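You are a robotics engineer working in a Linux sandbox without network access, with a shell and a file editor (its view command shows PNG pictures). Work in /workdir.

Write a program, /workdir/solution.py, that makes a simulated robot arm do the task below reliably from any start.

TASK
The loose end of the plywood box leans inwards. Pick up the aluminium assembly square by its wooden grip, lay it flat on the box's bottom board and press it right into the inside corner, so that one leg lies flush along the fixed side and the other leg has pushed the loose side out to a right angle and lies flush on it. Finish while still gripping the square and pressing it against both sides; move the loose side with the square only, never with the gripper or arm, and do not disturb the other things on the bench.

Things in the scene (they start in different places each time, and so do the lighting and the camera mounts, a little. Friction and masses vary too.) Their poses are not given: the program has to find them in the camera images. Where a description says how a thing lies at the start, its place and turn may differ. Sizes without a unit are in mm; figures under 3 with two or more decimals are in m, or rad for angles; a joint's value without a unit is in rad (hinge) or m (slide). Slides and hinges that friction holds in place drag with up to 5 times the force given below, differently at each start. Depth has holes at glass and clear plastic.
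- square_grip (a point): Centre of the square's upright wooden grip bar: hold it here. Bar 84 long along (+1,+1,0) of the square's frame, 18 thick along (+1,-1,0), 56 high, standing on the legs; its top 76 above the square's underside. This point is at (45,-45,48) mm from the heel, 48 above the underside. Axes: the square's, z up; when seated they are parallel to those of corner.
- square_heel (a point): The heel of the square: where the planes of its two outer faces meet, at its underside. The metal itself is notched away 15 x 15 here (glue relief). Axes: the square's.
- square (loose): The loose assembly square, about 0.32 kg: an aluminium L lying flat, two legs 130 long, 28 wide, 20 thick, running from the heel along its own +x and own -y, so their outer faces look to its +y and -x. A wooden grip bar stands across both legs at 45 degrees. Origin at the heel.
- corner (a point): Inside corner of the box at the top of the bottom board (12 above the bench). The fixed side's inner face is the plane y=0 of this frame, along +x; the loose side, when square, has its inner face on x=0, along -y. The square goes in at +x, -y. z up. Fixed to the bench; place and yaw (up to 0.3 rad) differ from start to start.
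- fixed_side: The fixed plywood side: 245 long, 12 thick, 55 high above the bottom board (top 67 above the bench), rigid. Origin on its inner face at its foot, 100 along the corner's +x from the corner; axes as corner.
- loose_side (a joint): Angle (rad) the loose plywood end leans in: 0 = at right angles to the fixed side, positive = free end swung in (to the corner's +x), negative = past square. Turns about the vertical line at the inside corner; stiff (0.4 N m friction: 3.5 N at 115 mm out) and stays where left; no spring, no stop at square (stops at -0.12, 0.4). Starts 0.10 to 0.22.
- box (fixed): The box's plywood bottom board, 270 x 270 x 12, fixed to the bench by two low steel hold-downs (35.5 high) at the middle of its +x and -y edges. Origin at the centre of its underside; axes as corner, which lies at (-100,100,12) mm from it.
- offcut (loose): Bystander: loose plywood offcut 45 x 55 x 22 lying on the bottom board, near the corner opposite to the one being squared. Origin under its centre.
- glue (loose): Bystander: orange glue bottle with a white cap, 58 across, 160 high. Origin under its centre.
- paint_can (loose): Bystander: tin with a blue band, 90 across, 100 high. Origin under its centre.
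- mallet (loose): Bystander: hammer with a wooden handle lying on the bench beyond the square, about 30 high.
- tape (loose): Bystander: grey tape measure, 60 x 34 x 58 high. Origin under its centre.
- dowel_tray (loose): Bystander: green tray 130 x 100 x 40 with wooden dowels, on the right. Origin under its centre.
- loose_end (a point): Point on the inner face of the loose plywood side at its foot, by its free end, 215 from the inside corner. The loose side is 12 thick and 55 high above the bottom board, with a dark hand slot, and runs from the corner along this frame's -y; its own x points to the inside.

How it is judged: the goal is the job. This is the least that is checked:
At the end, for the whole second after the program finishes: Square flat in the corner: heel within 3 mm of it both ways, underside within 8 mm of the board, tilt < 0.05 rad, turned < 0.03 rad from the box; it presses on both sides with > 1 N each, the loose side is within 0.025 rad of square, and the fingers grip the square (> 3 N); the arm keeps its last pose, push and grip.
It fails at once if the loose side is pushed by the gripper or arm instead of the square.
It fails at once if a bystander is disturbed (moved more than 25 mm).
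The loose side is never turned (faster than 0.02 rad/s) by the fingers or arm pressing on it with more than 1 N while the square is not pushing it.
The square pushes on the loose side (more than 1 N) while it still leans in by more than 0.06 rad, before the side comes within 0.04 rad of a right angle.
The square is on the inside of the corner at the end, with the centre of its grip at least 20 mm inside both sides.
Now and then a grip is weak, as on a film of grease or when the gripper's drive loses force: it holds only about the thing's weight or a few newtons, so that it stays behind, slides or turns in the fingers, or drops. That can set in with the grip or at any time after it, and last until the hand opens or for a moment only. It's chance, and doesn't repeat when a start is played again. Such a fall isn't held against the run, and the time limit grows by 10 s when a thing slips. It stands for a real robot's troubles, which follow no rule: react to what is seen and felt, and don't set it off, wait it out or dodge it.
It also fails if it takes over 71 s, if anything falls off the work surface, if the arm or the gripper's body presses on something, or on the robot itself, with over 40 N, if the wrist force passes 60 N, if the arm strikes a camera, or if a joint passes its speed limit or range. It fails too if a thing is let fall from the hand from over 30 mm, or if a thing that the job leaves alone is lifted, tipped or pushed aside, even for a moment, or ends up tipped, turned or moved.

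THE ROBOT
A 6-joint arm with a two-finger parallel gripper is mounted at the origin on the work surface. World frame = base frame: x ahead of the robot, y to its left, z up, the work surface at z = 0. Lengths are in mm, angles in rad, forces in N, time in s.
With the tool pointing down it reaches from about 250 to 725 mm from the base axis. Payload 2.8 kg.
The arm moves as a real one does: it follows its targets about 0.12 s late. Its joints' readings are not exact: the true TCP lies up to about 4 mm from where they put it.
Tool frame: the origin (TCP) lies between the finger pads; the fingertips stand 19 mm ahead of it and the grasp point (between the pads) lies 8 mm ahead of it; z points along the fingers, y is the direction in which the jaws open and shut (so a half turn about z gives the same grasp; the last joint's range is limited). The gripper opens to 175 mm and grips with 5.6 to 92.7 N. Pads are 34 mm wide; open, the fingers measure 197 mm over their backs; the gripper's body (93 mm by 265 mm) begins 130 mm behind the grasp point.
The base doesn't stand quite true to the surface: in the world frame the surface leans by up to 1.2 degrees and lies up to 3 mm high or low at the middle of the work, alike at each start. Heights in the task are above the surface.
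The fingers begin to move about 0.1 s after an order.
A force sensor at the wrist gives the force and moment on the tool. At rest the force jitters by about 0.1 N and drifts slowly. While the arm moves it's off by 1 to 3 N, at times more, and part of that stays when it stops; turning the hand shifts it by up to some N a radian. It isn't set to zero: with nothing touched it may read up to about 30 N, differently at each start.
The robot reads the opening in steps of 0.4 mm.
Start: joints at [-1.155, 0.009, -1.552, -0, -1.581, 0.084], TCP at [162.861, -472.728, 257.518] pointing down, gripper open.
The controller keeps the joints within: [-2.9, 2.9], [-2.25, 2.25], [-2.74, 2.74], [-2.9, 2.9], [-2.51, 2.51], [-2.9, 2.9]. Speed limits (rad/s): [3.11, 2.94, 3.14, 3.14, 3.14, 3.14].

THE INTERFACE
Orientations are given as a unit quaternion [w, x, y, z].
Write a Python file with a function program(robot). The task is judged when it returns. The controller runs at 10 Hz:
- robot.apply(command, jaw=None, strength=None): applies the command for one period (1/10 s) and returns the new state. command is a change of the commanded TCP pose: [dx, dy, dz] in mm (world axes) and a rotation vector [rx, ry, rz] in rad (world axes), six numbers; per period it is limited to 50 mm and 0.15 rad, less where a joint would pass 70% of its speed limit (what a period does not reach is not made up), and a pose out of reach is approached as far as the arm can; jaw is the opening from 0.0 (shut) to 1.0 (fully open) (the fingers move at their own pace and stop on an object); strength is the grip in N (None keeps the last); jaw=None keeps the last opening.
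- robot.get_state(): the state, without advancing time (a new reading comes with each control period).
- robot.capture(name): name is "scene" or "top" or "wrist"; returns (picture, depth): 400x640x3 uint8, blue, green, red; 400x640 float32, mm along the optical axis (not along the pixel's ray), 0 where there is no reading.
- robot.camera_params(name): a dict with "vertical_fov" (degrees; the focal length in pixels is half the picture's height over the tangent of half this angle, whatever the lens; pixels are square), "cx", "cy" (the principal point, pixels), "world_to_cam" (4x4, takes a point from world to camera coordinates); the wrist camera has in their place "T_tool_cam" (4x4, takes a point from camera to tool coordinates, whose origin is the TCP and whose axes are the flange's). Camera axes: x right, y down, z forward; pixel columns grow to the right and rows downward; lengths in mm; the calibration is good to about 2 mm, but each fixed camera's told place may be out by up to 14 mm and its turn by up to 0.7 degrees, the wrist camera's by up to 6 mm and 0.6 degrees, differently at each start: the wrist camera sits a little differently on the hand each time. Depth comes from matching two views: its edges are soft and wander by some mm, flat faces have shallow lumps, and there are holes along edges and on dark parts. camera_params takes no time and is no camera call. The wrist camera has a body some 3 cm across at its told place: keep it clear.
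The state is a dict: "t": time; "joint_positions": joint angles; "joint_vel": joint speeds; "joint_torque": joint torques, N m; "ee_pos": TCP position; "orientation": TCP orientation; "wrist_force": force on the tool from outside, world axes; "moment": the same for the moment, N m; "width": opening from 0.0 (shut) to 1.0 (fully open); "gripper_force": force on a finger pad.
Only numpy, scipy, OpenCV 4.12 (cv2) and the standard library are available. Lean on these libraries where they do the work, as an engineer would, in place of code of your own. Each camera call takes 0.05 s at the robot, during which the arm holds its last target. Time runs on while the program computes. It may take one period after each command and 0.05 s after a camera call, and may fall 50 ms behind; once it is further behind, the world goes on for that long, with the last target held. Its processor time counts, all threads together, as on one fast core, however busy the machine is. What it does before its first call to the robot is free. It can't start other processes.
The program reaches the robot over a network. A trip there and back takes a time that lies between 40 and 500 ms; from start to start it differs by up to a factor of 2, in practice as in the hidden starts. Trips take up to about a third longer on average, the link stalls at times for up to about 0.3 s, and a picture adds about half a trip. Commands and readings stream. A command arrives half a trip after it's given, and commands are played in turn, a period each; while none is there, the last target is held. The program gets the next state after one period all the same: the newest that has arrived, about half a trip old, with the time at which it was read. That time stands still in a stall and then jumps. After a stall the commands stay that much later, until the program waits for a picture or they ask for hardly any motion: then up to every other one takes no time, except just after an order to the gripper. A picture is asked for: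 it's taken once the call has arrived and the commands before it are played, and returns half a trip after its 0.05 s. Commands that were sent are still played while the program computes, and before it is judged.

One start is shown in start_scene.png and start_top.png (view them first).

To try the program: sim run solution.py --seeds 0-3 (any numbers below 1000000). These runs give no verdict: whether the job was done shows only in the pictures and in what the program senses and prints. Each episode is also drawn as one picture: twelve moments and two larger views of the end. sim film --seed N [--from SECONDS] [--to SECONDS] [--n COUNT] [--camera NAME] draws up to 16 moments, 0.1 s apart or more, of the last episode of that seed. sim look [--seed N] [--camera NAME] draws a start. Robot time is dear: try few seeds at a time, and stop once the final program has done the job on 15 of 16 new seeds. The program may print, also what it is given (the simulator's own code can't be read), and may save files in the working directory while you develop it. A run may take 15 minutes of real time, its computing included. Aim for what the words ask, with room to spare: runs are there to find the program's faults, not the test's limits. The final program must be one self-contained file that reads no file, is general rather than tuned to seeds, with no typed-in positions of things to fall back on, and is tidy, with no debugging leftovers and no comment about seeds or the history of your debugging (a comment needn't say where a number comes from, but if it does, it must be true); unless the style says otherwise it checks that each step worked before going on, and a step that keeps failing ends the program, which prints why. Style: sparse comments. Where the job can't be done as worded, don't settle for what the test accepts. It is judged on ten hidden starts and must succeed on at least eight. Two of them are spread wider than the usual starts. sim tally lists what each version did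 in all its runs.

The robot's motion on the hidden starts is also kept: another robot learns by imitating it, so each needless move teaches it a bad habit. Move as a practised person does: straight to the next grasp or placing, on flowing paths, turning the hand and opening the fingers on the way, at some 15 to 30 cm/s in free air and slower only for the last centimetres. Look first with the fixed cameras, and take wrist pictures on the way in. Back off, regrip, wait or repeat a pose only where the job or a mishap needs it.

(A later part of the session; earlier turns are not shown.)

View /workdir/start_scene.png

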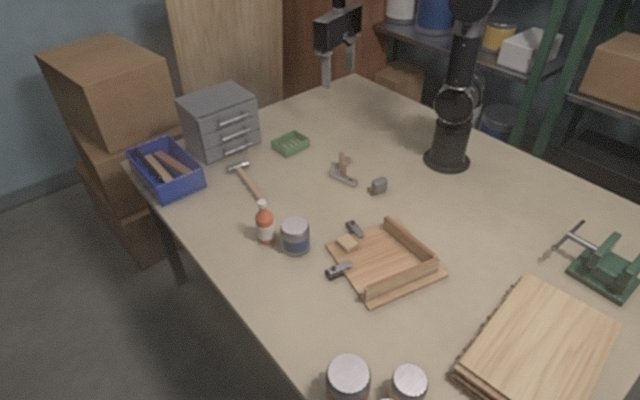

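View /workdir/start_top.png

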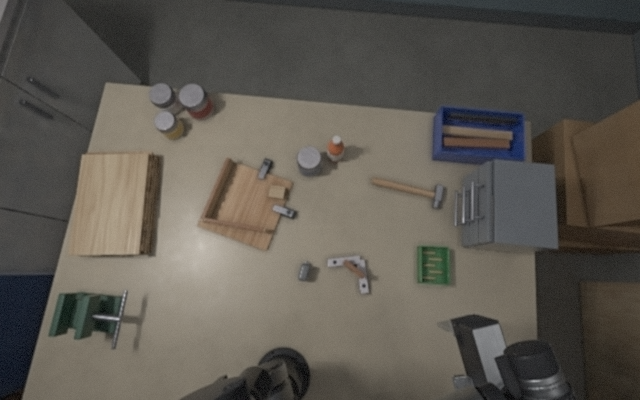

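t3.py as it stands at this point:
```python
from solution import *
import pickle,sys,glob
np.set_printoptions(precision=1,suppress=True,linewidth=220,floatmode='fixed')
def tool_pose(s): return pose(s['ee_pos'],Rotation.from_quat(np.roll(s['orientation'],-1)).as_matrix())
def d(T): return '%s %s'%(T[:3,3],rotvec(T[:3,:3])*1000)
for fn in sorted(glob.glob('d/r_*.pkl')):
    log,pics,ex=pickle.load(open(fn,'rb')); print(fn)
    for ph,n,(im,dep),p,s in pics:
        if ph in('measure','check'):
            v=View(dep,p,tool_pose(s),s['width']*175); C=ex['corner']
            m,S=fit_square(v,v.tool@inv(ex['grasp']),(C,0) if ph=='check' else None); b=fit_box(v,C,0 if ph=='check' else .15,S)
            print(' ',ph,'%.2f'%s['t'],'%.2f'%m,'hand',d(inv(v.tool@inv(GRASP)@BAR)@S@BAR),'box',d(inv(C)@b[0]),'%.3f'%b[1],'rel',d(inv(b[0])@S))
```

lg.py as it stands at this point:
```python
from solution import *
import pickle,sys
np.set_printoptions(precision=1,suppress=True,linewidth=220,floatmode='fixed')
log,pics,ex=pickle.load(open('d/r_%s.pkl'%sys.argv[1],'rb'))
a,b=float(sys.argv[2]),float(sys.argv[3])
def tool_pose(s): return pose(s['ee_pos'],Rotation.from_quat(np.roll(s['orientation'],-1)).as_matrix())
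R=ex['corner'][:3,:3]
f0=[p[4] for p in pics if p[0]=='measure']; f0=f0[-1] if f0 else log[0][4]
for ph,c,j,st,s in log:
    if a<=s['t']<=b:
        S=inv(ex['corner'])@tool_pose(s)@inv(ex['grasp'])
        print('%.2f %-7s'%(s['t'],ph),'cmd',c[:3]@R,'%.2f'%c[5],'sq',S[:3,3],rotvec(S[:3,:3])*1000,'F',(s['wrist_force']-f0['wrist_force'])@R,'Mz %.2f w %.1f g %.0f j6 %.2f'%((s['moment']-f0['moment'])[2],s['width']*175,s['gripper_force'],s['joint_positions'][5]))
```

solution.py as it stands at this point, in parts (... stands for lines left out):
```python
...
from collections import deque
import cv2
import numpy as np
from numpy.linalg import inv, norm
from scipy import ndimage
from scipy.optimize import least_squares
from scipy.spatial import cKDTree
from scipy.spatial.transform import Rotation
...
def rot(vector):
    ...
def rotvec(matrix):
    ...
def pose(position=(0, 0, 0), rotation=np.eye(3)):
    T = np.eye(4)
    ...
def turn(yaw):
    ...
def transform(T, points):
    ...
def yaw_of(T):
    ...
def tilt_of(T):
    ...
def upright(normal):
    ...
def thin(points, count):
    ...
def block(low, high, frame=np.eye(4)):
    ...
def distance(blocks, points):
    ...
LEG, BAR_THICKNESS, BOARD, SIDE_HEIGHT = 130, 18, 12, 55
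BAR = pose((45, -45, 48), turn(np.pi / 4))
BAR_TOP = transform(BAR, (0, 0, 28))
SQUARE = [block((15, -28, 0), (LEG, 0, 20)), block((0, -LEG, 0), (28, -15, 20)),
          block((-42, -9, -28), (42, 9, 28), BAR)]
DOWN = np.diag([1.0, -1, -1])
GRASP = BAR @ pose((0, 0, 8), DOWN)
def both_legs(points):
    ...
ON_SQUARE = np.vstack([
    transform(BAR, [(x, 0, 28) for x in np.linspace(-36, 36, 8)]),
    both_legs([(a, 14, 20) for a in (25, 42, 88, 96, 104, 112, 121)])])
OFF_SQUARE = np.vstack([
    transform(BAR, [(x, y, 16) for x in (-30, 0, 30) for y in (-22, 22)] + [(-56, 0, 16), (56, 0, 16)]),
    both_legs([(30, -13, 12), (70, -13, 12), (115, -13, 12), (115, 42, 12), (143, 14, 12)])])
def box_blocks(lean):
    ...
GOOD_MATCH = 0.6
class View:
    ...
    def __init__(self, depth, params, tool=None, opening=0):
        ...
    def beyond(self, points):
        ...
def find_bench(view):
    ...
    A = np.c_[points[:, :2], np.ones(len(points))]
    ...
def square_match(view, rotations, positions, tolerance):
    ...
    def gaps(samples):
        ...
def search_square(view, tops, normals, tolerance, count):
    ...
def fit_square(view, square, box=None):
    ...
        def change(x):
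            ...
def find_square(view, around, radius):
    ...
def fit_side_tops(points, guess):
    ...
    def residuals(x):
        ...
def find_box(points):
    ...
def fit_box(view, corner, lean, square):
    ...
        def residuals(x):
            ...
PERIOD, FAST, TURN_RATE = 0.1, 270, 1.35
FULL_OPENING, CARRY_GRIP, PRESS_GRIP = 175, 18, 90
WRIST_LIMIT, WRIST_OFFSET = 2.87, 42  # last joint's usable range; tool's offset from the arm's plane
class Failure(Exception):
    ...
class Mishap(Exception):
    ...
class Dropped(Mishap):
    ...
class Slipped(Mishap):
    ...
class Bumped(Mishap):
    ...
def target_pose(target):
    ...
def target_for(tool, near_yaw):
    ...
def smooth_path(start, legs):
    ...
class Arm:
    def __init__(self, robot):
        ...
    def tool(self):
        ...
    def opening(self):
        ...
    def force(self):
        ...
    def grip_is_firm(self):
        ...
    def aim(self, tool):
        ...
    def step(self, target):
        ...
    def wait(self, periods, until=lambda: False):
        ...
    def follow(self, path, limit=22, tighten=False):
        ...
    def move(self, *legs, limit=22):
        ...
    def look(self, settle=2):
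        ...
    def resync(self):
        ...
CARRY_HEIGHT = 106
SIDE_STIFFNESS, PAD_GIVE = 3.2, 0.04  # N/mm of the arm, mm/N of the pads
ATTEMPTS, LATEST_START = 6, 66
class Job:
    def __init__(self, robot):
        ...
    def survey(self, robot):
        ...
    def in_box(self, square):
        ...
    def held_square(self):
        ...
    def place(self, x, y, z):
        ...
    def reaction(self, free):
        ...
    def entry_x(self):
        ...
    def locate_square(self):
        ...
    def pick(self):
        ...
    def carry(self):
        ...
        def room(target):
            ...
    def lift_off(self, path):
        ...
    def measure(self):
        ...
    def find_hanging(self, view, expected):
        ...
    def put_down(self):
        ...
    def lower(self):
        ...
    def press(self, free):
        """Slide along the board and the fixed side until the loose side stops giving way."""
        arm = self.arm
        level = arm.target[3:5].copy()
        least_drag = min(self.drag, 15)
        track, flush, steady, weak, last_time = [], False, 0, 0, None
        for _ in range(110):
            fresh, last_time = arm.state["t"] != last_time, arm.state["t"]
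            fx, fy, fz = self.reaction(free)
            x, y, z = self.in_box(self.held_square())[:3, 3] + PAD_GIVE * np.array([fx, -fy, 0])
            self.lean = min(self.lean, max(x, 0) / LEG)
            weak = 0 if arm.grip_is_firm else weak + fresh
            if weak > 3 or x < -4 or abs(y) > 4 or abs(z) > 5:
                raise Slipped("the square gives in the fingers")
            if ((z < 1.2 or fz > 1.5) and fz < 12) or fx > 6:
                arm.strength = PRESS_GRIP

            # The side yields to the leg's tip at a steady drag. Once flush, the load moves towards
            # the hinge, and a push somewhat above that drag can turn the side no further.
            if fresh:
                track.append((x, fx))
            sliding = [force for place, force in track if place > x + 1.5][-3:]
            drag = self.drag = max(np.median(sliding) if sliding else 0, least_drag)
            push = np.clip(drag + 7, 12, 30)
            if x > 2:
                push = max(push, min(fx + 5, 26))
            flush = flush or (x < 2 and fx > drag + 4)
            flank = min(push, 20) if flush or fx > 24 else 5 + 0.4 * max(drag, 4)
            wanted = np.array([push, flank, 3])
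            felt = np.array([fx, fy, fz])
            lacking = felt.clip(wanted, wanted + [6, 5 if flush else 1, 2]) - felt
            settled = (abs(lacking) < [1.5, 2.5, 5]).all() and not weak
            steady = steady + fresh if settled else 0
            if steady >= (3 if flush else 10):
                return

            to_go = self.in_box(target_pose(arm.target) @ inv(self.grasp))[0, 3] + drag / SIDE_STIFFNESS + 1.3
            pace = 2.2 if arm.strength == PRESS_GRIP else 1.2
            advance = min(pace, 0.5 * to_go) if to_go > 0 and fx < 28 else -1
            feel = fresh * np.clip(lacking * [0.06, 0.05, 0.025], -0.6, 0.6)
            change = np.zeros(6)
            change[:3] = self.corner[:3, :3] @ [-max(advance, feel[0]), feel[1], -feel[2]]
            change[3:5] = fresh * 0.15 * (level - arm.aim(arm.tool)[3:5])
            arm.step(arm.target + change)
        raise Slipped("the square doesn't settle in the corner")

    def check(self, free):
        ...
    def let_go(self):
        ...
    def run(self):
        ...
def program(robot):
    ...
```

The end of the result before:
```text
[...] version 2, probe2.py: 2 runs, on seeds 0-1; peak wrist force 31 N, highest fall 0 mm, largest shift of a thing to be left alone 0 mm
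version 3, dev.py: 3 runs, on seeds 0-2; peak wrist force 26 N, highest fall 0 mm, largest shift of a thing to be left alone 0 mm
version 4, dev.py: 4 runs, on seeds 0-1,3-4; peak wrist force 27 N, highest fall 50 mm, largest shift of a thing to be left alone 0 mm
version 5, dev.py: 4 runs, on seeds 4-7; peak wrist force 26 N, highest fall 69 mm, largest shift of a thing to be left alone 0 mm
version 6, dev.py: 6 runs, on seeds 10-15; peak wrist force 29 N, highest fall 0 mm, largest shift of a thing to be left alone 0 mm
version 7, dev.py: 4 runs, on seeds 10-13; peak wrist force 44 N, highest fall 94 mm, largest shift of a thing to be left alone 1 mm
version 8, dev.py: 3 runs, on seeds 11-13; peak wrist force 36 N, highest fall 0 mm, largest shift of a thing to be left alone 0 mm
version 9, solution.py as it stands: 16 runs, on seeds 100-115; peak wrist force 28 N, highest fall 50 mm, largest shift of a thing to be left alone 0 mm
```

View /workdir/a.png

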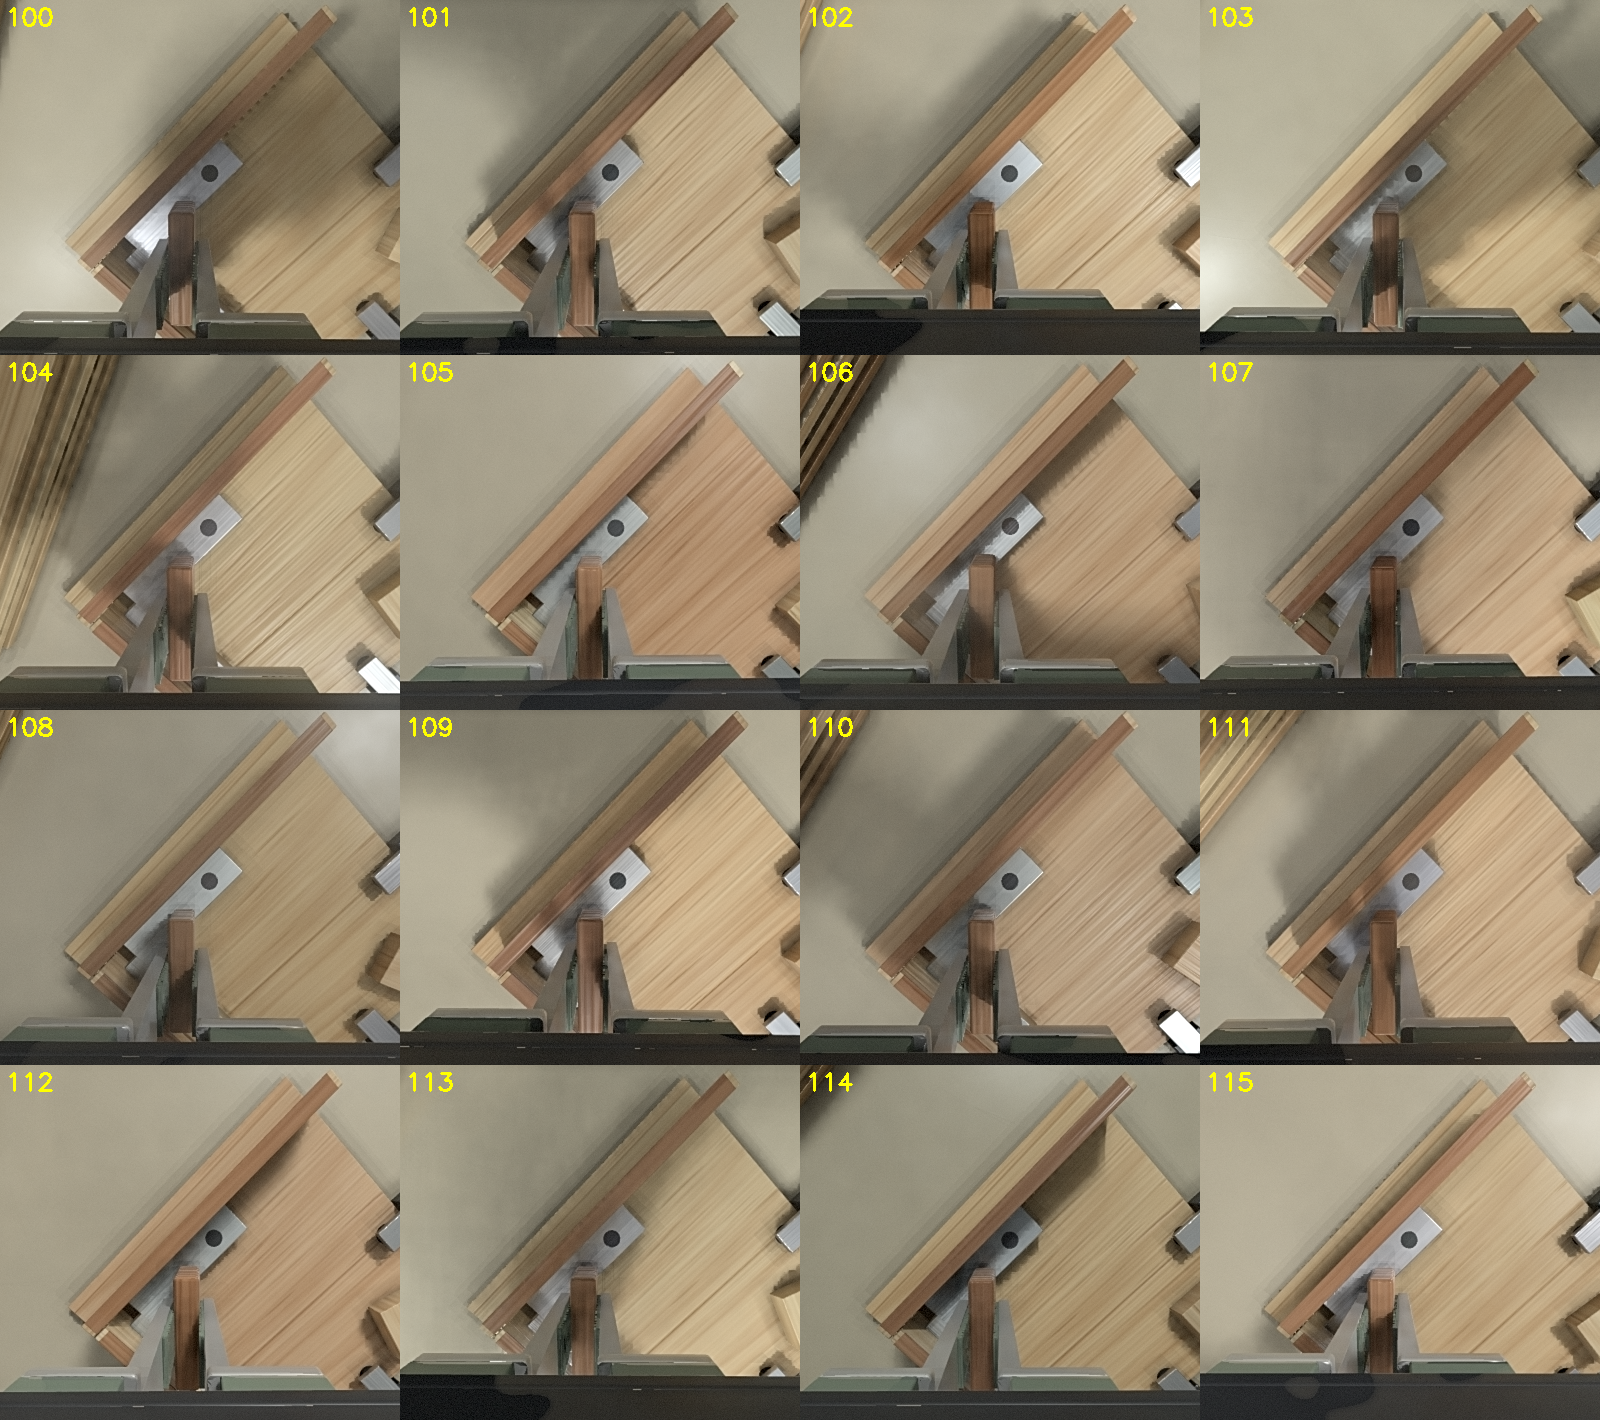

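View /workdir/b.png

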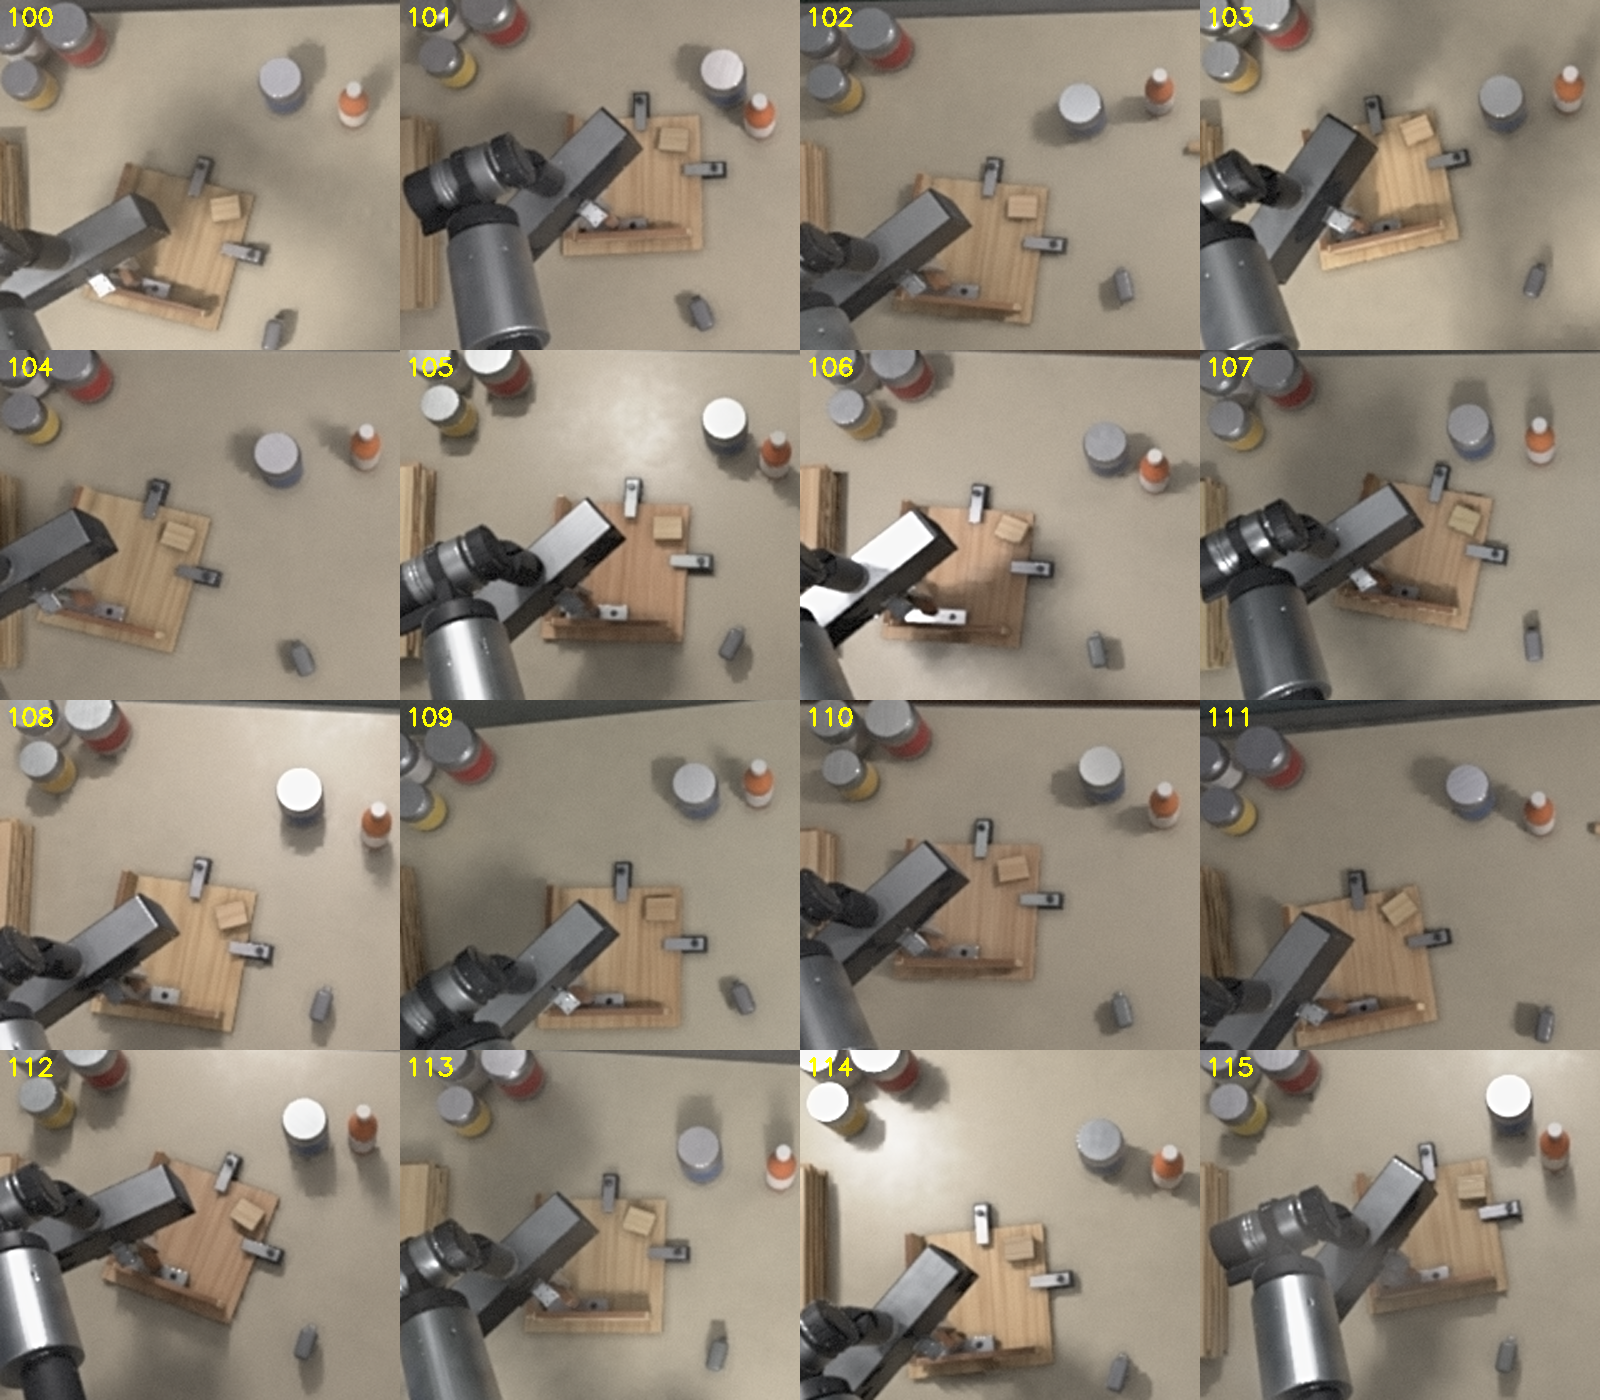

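```bash
cd /workdir; cat solution.py harness.py > dev.py; sim film --seed 112 --from 7 --to 28 --n 16 --camera wrist; cp "$(ls -t pics/* | head -1)" c.png; sim run dev.py --seeds 112
```

View /workdir/c.png

```text
picture: /workdir/pics/part_0_112.png
seed 112: ran (20.62 s, 0.33 s of it while the program computed)
  peaks (forces smoothed over 0.04 s; joint_speed as a share of its limit): {'wrist_N': 26.62, 'joint_speed': 0.44}
  printed:
    key 14229 square [ 445.49 -144.72] 0.94 corner [510.82 355.76] -0.28 lean 0.14
    Seated: heel at [0.3 0.1 0.4] mm, tilt 0.009, turn 0.005, pressing with 19 and 19 N
    pick@0.4 carry@5.2 measure@7.7 lower@8.2 press@9.5 check@13.4 end 13.9
    hold: change [-0.12 -0.06  0.12] grip 90 F vs free [ 18.26 -19.41   6.  ] Mz -0.66
    POST lean 0.0015 heel [ 0.61  0.31 -0.35] turn -0.0032 tilt 0.002 match 1.00
seed 112 drawn, picture: /workdir/pics/film_49_112.png
1 run
```

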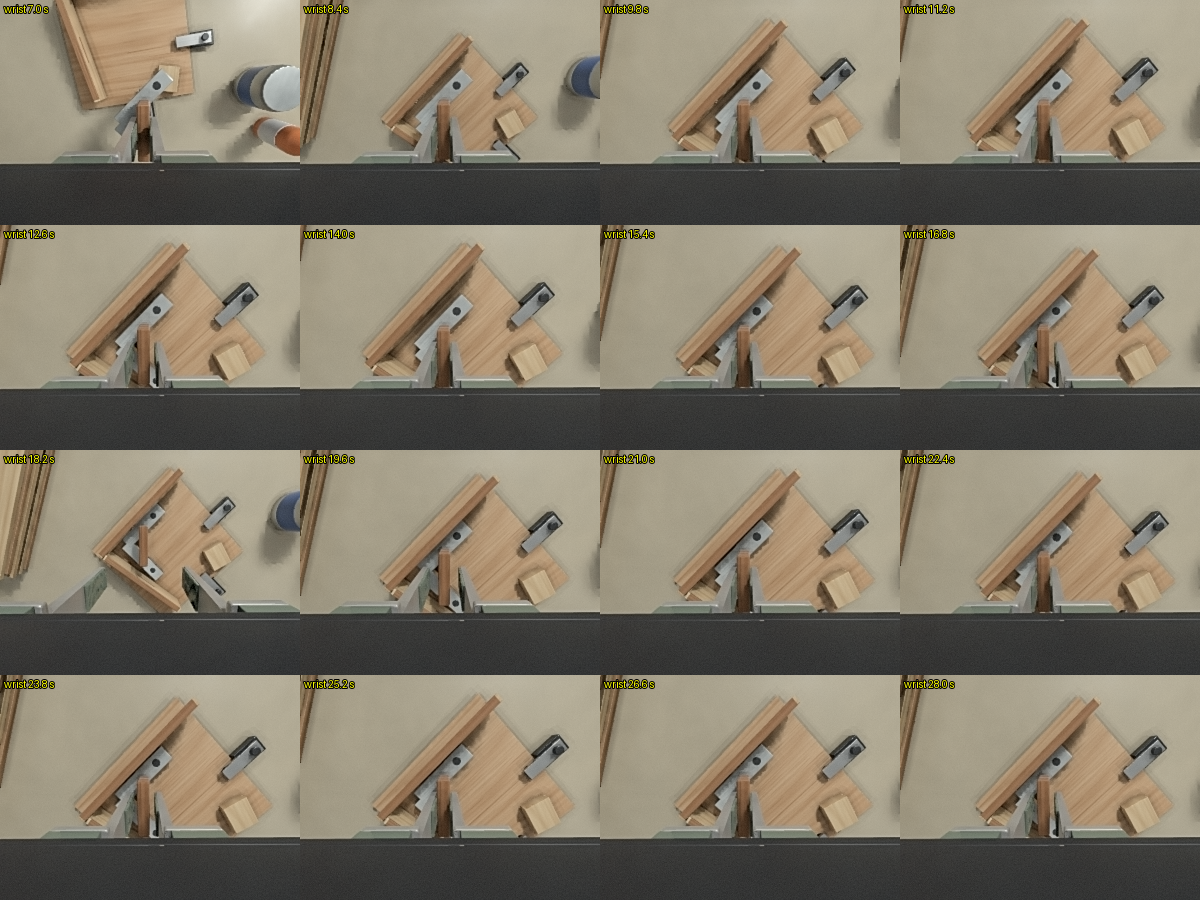

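```bash
cd /workdir; cat > t4.py <<'E'
from solution import *
import pickle,glob
def tool_pose(s): return pose(s['ee_pos'],Rotation.from_quat(np.roll(s['orientation'],-1)).as_matrix())
for fn in sorted(glob.glob('d/r_*.pkl')):
    log,pics,ex=pickle.load(open(fn,'rb'))
    i=[i for i in range(1,len(log)) if log[i][0]=='press' and log[i-1][0]=='lower']
    if i: print(fn,[(inv(ex['corner'])@tool_pose(log[k][4])@inv(ex['grasp']))[1:3,3].round(1) for k in (i[-1]-1,i[-1]+8)])
E
python3 t4.py; python3 t3.py | grep -A2 14229
python3 - <<'E'
s=open('solution.py').read()
a="            if weak > 3 or x < -4 or abs(y) > 4 or abs(z) > 5:\n"
assert a in s
s=s.replace(a,"            astray = len(track) > 9 and (abs(y) > 4 or abs(z) > 5)  # the first readings date from before landing\n            if weak > 3 or x < -4 or astray:\n")
open('solution.py','w').write(s)
E
(cat solution.py harness.py; echo "FAULTS={14229:weak_in('carry',15)}") > dev.py; sim run dev.py --seeds 112
```

```text
d/r_14229.pkl [array([-1.8,  3.4]), array([-0.6,  0.2])]
d/r_14554.pkl [array([-3. ,  3.6]), array([-0.1,  0.3])]
d/r_14707.pkl [array([-1.7,  2.9]), array([ 0.1, -0.2])]
d/r_19324.pkl [array([-1.9,  3.6]), array([-0. , -0.3])]
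d/r_25931.pkl [array([-1.7,  3.6]), array([-0.7,  0.5])]
d/r_32804.pkl [array([-0.8,  2.2]), array([0. , 0.5])]
d/r_34705.pkl [array([-1.4,  2.2]), array([-0.1,  0.3])]
d/r_41352.pkl [array([-1.5,  2.9]), array([-1.,  0.])]
d/r_42298.pkl [array([-2.3,  4.1]), array([0.2, 0.1])]
d/r_5277.pkl [array([-2. ,  3.6]), array([-0.3,  0.3])]
d/r_54512.pkl [array([-2. ,  3.9]), array([-0.2,  1.3])]
d/r_72241.pkl [array([-3.3,  3.4]), array([-0.5, -0.3])]
d/r_83061.pkl [array([-2.5,  5. ]), array([-1.5,  2.6])]
d/r_94212.pkl [array([-3. ,  2.9]), array([-0.5, -0. ])]
d/r_95248.pkl [array([-2.3,  4.2]), array([-0.2,  0. ])]
d/r_14229.pkl
  measure 8.19 1.00 hand [ 0.6 -3.5 -5.8] [-3.1  4.6 18.6] box [ 0.0  0.1 -0.0] [-0.0  0.0 -0.3] 0.144 rel [ 47.5 -21.2  86.5] [-12.0   5.6   8.1]
  check 13.77 1.00 hand [ 0.6 -3.2 -5.9] [-5.8 -1.0  6.9] box [0.3 1.1 0.7] [ 2.2 -0.3 -0.9] 0.019 rel [-0.1 -1.0 -0.3] [-1.8 -7.1  6.2]
seed 112: ran (26.98 s, 0.45 s of it while the program computed)
  peaks (forces smoothed over 0.04 s; joint_speed as a share of its limit): {'wrist_N': 24.96, 'joint_speed': 0.44}
  printed:
    key 14229 square [ 445.49 -144.72] 0.94 corner [510.82 355.76] -0.28 lean 0.14
    At 10.9 s: the square has slipped in the fingers
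    Seated: heel at [0.4 0.1 0.2] mm, tilt 0.006, turn 0.007, pressing with 16 and 18 N
    pick@0.4 carry@5.2 measure@7.7 put_down@8.2 let_go@10.9 pick@11.9 carry@13.2 measure@13.8 lower@14.4 press@15.5 check@19.6 end 20.0
    hold: change [ 0.17 -0.05  0.18] grip 90 F vs free [ 16.95 -17.97   5.71] Mz -0.60
    POST lean 0.0058 heel [ 0.52 -0.36 -0.52] turn 0.0016 tilt 0.004 match 0.91
seed 112 drawn, picture: /workdir/pics/film_50_112.png
1 run
```

```bash
cd /workdir; python3 t3.py | grep -A3 14229; python3 lg.py 14229 2.8 6.3 | cut -c1-170; cat > t5.py <<'E'
from solution import *
import pickle,glob
np.set_printoptions(precision=1,suppress=True,linewidth=220,floatmode='fixed')
def tool_pose(s): return pose(s['ee_pos'],Rotation.from_quat(np.roll(s['orientation'],-1)).as_matrix())
for fn in sorted(glob.glob('d/r_*.pkl')):
    log,pics,ex=pickle.load(open(fn,'rb'))
    ph,n,(im,dep),p,s=pics[1]; v=View(dep,p,tool_pose(s),s['width']*175); S=find_square(v,s['ee_pos'],55)
    c=[l[4] for l in log if l[0]=='carry'][0]
    B=find_bench(v)
    print(fn,'tool at close vs aim',(inv(S@GRASP)@tool_pose(c))[:3,3],'square above bench',(inv(B)@S)[2,3].round(1))
E
python3 t5.py
```

```text
d/r_14229.pkl
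  measure 8.20 1.00 hand [ 1.1 -3.4 -1.0] [-3.5  2.9 16.4] box [ 0.5  0.6 -0.2] [-1.9  1.0 -2.8] 0.144 rel [ 47.8 -20.6  91.2] [-10.3   3.4   5.6]
  measure 14.29 0.99 hand [ 0.4 -3.3 -2.1] [ 1.1  1.3 14.2] box [ 0.0 -0.0  0.1] [ 0.0  0.1 -0.3] 0.141 rel [ 44.2 -21.5   5.5] [-1.8  2.7 11.8]
  check 19.89 1.00 hand [ 0.4 -3.2 -2.1] [-6.4 -0.8  8.3] box [0.4 1.5 0.4] [ 0.9 -0.3 -1.8] 0.008 rel [-0.0 -1.6 -0.3] [-5.2 -6.9 10.3]
2.88 pick    cmd [ 3.6  6.2 -1.8] 0.04 sq [  39.1 -508.7   83.1] [ -7.4  11.5 962.7] F [0.6 1.5 1.9] Mz -0.20 w 80.0 g 0 j6 -1.73
2.98 pick    cmd [ 0.9  1.5 -0.5] 0.01 sq [  49.8 -499.3   78.3] [  -6.8   12.4 1075.0] F [-0.9  0.1  3.8] Mz -0.23 w 80.0 g 0 j6 -1.81
3.08 pick    cmd [0.0 0.0 0.0] 0.00 sq [  57.7 -492.3   74.8] [  -6.0   13.2 1153.1] F [-1.1  0.1  1.0] Mz -0.28 w 80.0 g 0 j6 -1.87
3.18 pick    cmd [0.0 0.0 0.0] 0.00 sq [  61.8 -488.9   73.0] [  -5.7   13.5 1193.1] F [-0.7  0.3  0.5] Mz -0.32 w 80.0 g 0 j6 -1.90
3.67 pick    cmd [ 0.5 -0.4 -1.1] 0.01 sq [  65.1 -487.8   72.1] [  -5.7   11.7 1209.6] F [-0.7 -0.4  1.9] Mz -0.34 w 80.0 g 0 j6 -1.91
3.78 pick    cmd [ 1.9 -1.6 -4.4] 0.02 sq [  65.2 -487.6   72.0] [  -5.6   11.7 1209.9] F [-0.9 -0.3  2.1] Mz -0.33 w 80.0 g 0 j6 -1.91
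3.88 pick    cmd [ 3.1 -2.6 -9.2] 0.03 sq [  65.6 -487.5   71.7] [  -5.5   11.3 1212.7] F [-1.0 -0.8  1.9] Mz -0.33 w 78.1 g 0 j6 -1.91
3.98 pick    cmd [  2.9  -2.5 -13.5] 0.03 sq [  67.2 -487.7   69.8] [  -5.2    9.7 1225.6] F [-0.4  0.5  2.0] Mz -0.34 w 58.4 g 0 j6 -1.93
4.08 pick    cmd [  1.6  -1.3 -15.6] 0.02 sq [  71.0 -489.6   64.9] [  -4.6    6.0 1250.3] F [-0.5 -0.4  2.6] Mz -0.34 w 46.5 g 0 j6 -1.95
4.17 pick    cmd [  0.3  -0.3 -15.0] 0.00 sq [  75.9 -493.1   56.9] [  -4.4    1.5 1277.7] F [-1.0 -0.3  4.2] Mz -0.37 w 45.4 g 0 j6 -1.99
4.28 pick    cmd [ -0.0   0.0 -12.1] 0.00 sq [  79.6 -497.0   42.1] [  -2.6   -0.6 1305.5] F [ 1.1 -0.7  3.2] Mz -0.37 w 45.0 g 0 j6 -2.02
4.38 pick    cmd [-0.0  0.0 -7.8] 0.00 sq [  80.2 -499.2   27.3] [  -0.4    0.3 1318.1] F [-1.0 -0.7  1.8] Mz -0.39 w 45.0 g 0 j6 -2.04
4.48 pick    cmd [-0.0  0.0 -3.8] 0.00 sq [  79.3 -500.4   10.9] [   1.7    2.3 1323.0] F [-1.1 -0.6  0.1] Mz -0.39 w 45.0 g 0 j6 -2.05
4.58 pick    cmd [-0.0  0.0 -1.3] 0.00 sq [  78.6 -500.8   -0.5] [   2.6    3.2 1323.7] F [-1.0 -1.2  2.0] Mz -0.38 w 45.0 g 0 j6 -2.05
4.68 pick    cmd [-0.0  0.0 -0.2] 0.00 sq [  78.6 -500.9   -7.5] [   2.4    3.0 1323.7] F [-0.6 -0.2  1.7] Mz -0.39 w 45.0 g 0 j6 -2.05
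4.78 pick    cmd [0.0 0.0 0.0] 0.00 sq [  78.8 -501.1  -10.8] [   2.0    2.5 1323.5] F [-0.4 -0.2  2.2] Mz -0.38 w 45.0 g 0 j6 -2.05
4.88 pick    cmd [0.0 0.0 0.0] 0.00 sq [  79.1 -501.2  -11.9] [   1.5    1.8 1323.3] F [-0.7 -0.3  1.8] Mz -0.38 w 45.0 g 0 j6 -2.05
4.98 pick    cmd [0.0 0.0 0.0] 0.00 sq [  79.3 -501.2  -12.1] [   1.2    1.5 1323.2] F [-0.7 -0.6  1.6] Mz -0.40 w 43.2 g 0 j6 -2.05
5.08 pick    cmd [0.0 0.0 0.0] 0.00 sq [  79.2 -501.2  -12.2] [   1.3    1.6 1323.1] F [1.3 0.5 3.5] Mz -0.49 w 25.7 g 3 j6 -2.05
5.18 pick    cmd [0.0 0.0 0.0] 0.00 sq [  79.3 -501.3  -12.2] [   1.2    1.3 1323.1] F [-0.2 -0.4  4.3] Mz -0.40 w 17.9 g 18 j6 -2.05
5.28 carry   cmd [0.0 0.0 1.7] 0.00 sq [  79.2 -501.2  -12.3] [   1.3    1.3 1323.2] F [-0.1 -0.5  4.2] Mz -0.40 w 17.9 g 18 j6 -2.05
5.38 carry   cmd [0.0 0.1 6.7] 0.00 sq [  79.3 -501.2  -12.2] [   1.2    1.3 1323.2] F [ 0.3 -0.2  7.3] Mz -0.40 w 17.9 g 18 j6 -2.05
5.48 carry   cmd [ 0.1  0.1 13.3] 0.00 sq [  79.3 -501.3  -12.2] [   1.2    1.4 1323.1] F [-0.0 -0.1  7.8] Mz -0.41 w 17.9 g 18 j6 -2.05
5.58 carry   cmd [ 0.1  0.2 18.3] 0.00 sq [  78.4 -501.3  -11.9] [   2.5    3.2 1323.2] F [ 0.3  0.3 -2.1] Mz -0.39 w 17.9 g 18 j6 -2.05
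5.68 carry   cmd [ 0.1  0.2 20.0] 0.00 sq [  75.2 -501.4   -5.4] [   7.1    9.7 1323.3] F [-2.0 -0.8 -2.2] Mz -0.38 w 17.9 g 18 j6 -2.05
5.78 carry   cmd [-0.0  1.7 18.8] -0.01 sq [  76.6 -501.1    8.8] [   5.7    7.5 1323.7] F [-1.0  0.0 -0.7] Mz -0.39 w 17.9 g 18 j6 -2.05
5.88 carry   cmd [-0.6  7.0 14.8] -0.02 sq [  78.6 -500.7   29.9] [   3.3    3.6 1324.0] F [-0.5 -0.7 -1.6] Mz -0.40 w 17.9 g 18 j6 -2.05
5.98 carry   cmd [-1.5 15.3  8.6] -0.05 sq [  79.1 -500.3   49.6] [   2.6    2.4 1320.7] F [-1.0 -1.0 -0.2] Mz -0.38 w 17.9 g 18 j6 -2.05
6.08 carry   cmd [-2.3 22.6  3.0] -0.07 sq [  78.8 -497.8   67.5] [   2.1    1.5 1305.7] F [ 0.3 -2.3  1.1] Mz -0.40 w 17.9 g 18 j6 -2.03
6.18 carry   cmd [-2.7 26.2  0.3] -0.09 sq [  77.4 -487.9   81.0] [   1.7    0.8 1272.7] F [-0.7 -1.6  1.3] Mz -0.34 w 17.9 g 18 j6 -1.98
6.28 carry   cmd [-2.7 26.9 -0.2] -0.09 sq [  74.9 -470.5   88.3] [   1.8    0.7 1222.9] F [ 0.1 -1.6  1.9] Mz -0.33 w 17.9 g 18 j6 -1.90
d/r_14229.pkl tool at close vs aim [-0.4  0.3 -1.0] square above bench -0.2
d/r_14554.pkl tool at close vs aim [ 0.6  0.4 -1.0] square above bench -0.0
d/r_14707.pkl tool at close vs aim [  7.0   0.5 -21.2] square above bench -0.2
d/r_19324.pkl tool at close vs aim [-0.6  0.1 -1.0] square above bench 0.1
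d/r_25931.pkl tool at close vs aim [-0.6  0.0 -1.0] square above bench 0.0
d/r_32804.pkl tool at close vs aim [-0.5 -0.0 -1.1] square above bench -0.2
d/r_34705.pkl tool at close vs aim [-0.4  0.2 -1.0] square above bench 0.0
d/r_41352.pkl tool at close vs aim [ 0.6 -0.2 -1.0] square above bench -0.1
d/r_42298.pkl tool at close vs aim [-0.6 -0.1 -0.9] square above bench -0.1
d/r_5277.pkl tool at close vs aim [ 0.7  0.1 -1.2] square above bench -0.0
d/r_54512.pkl tool at close vs aim [ 0.5  0.0 -1.1] square above bench -0.1
d/r_72241.pkl tool at close vs aim [ 0.5  0.3 -1.1] square above bench -0.1
d/r_83061.pkl tool at close vs aim [ 0.3  0.1 -1.0] square above bench -0.4
d/r_94212.pkl tool at close vs aim [ 0.2  0.3 -1.0] square above bench -0.1
d/r_95248.pkl tool at close vs aim [ 0.3  0.5 -1.0] square above bench -6.7
```

```bash
cd /workdir; awk 'length>120' solution.py; sim run solution.py --seeds 200-207 | grep -v drawn;  sim run solution.py --seeds 208-215 | grep -v drawn; python3 - <<'E'
import glob,cv2,numpy as np,os
t=[]
for s in range(200,216):
    im=cv2.imread(max(glob.glob('pics/film_*_%d.png'%s),key=os.path.getmtime))
    a=np.hstack([cv2.resize(im[675:1030,130:430],(220,260)),cv2.resize(im[790:1000,700:900],(248,260),interpolation=cv2.INTER_CUBIC)]); cv2.putText(a,str(s),(5,25),0,.8,(0,255,255),2); t.append(a)
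cv2.imwrite('a.png',np.vstack([np.hstack(t[i:i+4]) for i in range(0,16,4)]))
E
sim tally | tail -4
```

View /workdir/a.png

```text
seed 200: ran (14.55 s, 0.34 s of it while the program computed)
  peaks (forces smoothed over 0.04 s; joint_speed as a share of its limit): {'wrist_N': 25.17, 'joint_speed': 0.29}
  printed:
    Seated: heel at [-0.1 -0.9  0.6] mm, tilt 0.007, turn 0.015, pressing with 18 and 18 N
seed 201: ran (16.44 s, 0.36 s of it while the program computed)
  peaks (forces smoothed over 0.04 s; joint_speed as a share of its limit): {'wrist_N': 27.28, 'joint_speed': 0.32}
  printed:
    Seated: heel at [-1.5  0.7  0.7] mm, tilt 0.010, turn 0.004, pressing with 19 and 19 N
seed 202: ran (19.27 s, 0.33 s of it while the program computed)
  peaks (forces smoothed over 0.04 s; joint_speed as a share of its limit): {'wrist_N': 25.13, 'joint_speed': 0.45}
  printed:
    At 6.1 s: the square has left the fingers
    Seated: heel at [-0.1 -0.2  1.2] mm, tilt 0.008, turn 0.004, pressing with 19 and 16 N
seed 203: ran (16.02 s, 0.29 s of it while the program computed)
  peaks (forces smoothed over 0.04 s; joint_speed as a share of its limit): {'wrist_N': 24.55, 'joint_speed': 0.37}
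  printed:
    Seated: heel at [-0.9  0.1  0.4] mm, tilt 0.007, turn 0.002, pressing with 16 and 18 N
seed 204: ran (16.21 s, 0.26 s of it while the program computed)
  peaks (forces smoothed over 0.04 s; joint_speed as a share of its limit): {'wrist_N': 25.08, 'joint_speed': 0.39}
  printed:
    Seated: heel at [-1.4  0.9 -0.4] mm, tilt 0.006, turn 0.009, pressing with 16 and 19 N
seed 205: ran (15.55 s, 0.31 s of it while the program computed)
  peaks (forces smoothed over 0.04 s; joint_speed as a share of its limit): {'wrist_N': 24.49, 'joint_speed': 0.3}
  printed:
    Seated: heel at [-0.6  0.5  0.7] mm, tilt 0.009, turn 0.002, pressing with 17 and 18 N
seed 206: ran (14.91 s, 0.25 s of it while the program computed)
  peaks (forces smoothed over 0.04 s; joint_speed as a share of its limit): {'wrist_N': 17.27, 'joint_speed': 0.53}
  printed:
    Seated: heel at [-0.9  1.1  0.5] mm, tilt 0.011, turn 0.005, pressing with 12 and 11 N
seed 207: ran (14.8 s, 0.19 s of it while the program computed)
  peaks (forces smoothed over 0.04 s; joint_speed as a share of its limit): {'wrist_N': 22.92, 'joint_speed': 0.19}
  printed:
    Seated: heel at [-0.6  0.2  0.5] mm, tilt 0.006, turn 0.003, pressing with 17 and 14 N
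8 run
seed 208: ran (14.62 s, 0.31 s of it while the program computed)
  peaks (forces smoothed over 0.04 s; joint_speed as a share of its limit): {'wrist_N': 22.95, 'joint_speed': 0.34}
  printed:
    Seated: heel at [-1.4  0.5  0.4] mm, tilt 0.008, turn 0.005, pressing with 16 and 16 N
seed 209: ran (15.36 s, 0.23 s of it while the program computed)
  peaks (forces smoothed over 0.04 s; joint_speed as a share of its limit): {'wrist_N': 18.83, 'joint_speed': 0.4}
  printed:
    Seated: heel at [-1.8 -0.6  0.4] mm, tilt 0.006, turn 0.013, pressing with 11 and 13 N
seed 210: ran (15.33 s, 0.29 s of it while the program computed)
  peaks (forces smoothed over 0.04 s; joint_speed as a share of its limit): {'wrist_N': 23.99, 'joint_speed': 0.18}
  printed:
    Seated: heel at [-0.6 -0.   1.1] mm, tilt 0.007, turn 0.009, pressing with 15 and 17 N
seed 211: ran (15.69 s, 0.28 s of it while the program computed)
  peaks (forces smoothed over 0.04 s; joint_speed as a share of its limit): {'wrist_N': 17.92, 'joint_speed': 0.45}
  printed:
    Seated: heel at [-0.6  0.5  0.6] mm, tilt 0.005, turn 0.001, pressing with 14 and 11 N
seed 212: ran (13.77 s, 0.38 s of it while the program computed)
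  peaks (forces smoothed over 0.04 s; joint_speed as a share of its limit): {'wrist_N': 21.01, 'joint_speed': 0.18}
  printed:
    Seated: heel at [-0.1  1.5  0.1] mm, tilt 0.007, turn -0.001, pressing with 14 and 14 N
seed 213: ran (14.76 s, 0.29 s of it while the program computed)
  peaks (forces smoothed over 0.04 s; joint_speed as a share of its limit): {'wrist_N': 23.51, 'joint_speed': 0.18}
  printed:
    Seated: heel at [-1.3 -0.1 -0.2] mm, tilt 0.008, turn 0.002, pressing with 18 and 15 N
seed 214: ran (14.62 s, 0.38 s of it while the program computed)
  peaks (forces smoothed over 0.04 s; joint_speed as a share of its limit): {'wrist_N': 24.92, 'joint_speed': 0.19}
  printed:
    Seated: heel at [-0.3  1.3  0.4] mm, tilt 0.007, turn -0.003, pressing with 17 and 18 N
seed 215: ran (15.61 s, 0.25 s of it while the program computed)
  peaks (forces smoothed over 0.04 s; joint_speed as a share of its limit): {'wrist_N': 18.51, 'joint_speed': 0.34}
  printed:
    Seated: heel at [ 0.7  1.  -0.1] mm, tilt 0.006, turn 0.001, pressing with 12 and 14 N
8 run
version 9, solution.py: 16 runs, on seeds 100-115; peak wrist force 28 N, highest fall 50 mm, largest shift of a thing to be left alone 0 mm
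version 10, dev.py: 1 runs, on seeds 112; peak wrist force 27 N, highest fall 0 mm, largest shift of a thing to be left alone 0 mm
version 11, dev.py: 1 runs, on seeds 112; peak wrist force 25 N, highest fall 0 mm, largest shift of a thing to be left alone 0 mm
version 12, solution.py as it stands: 16 runs, on seeds 200-215; peak wrist force 27 N, highest fall 60 mm, largest shift of a thing to be left alone 0 mm
```

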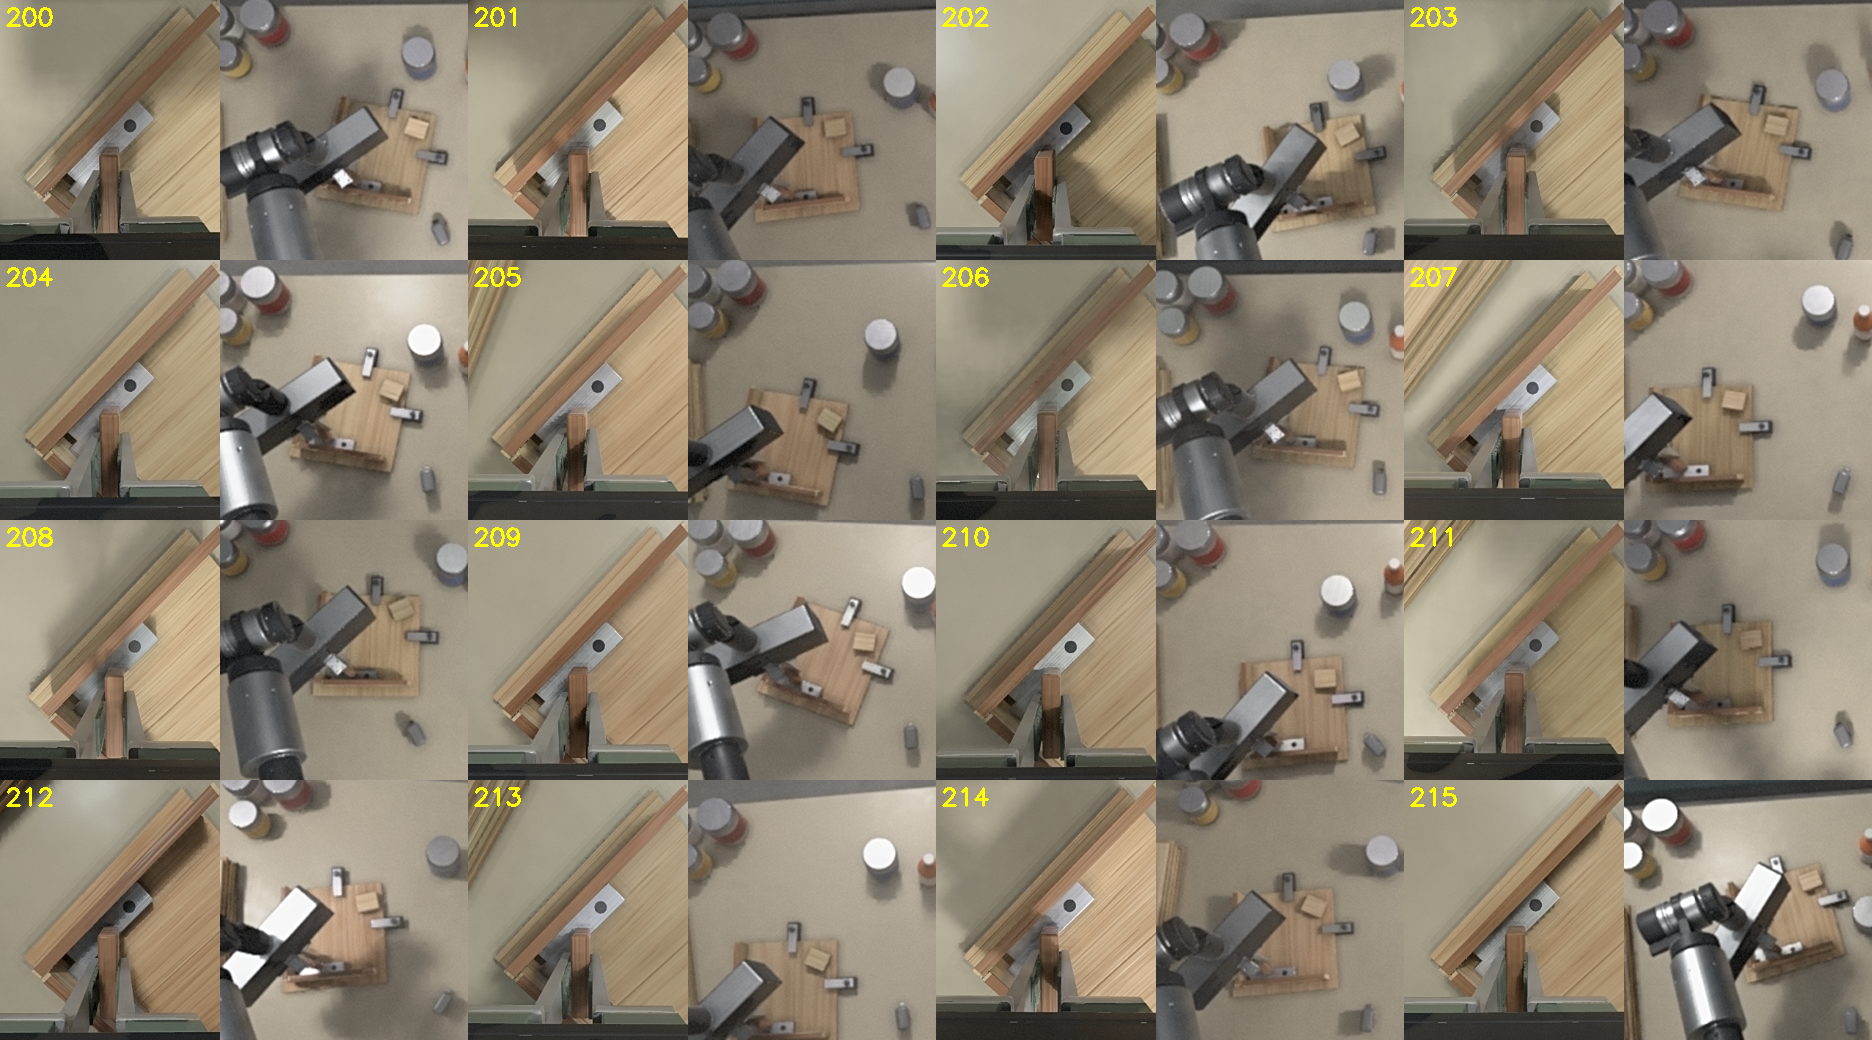

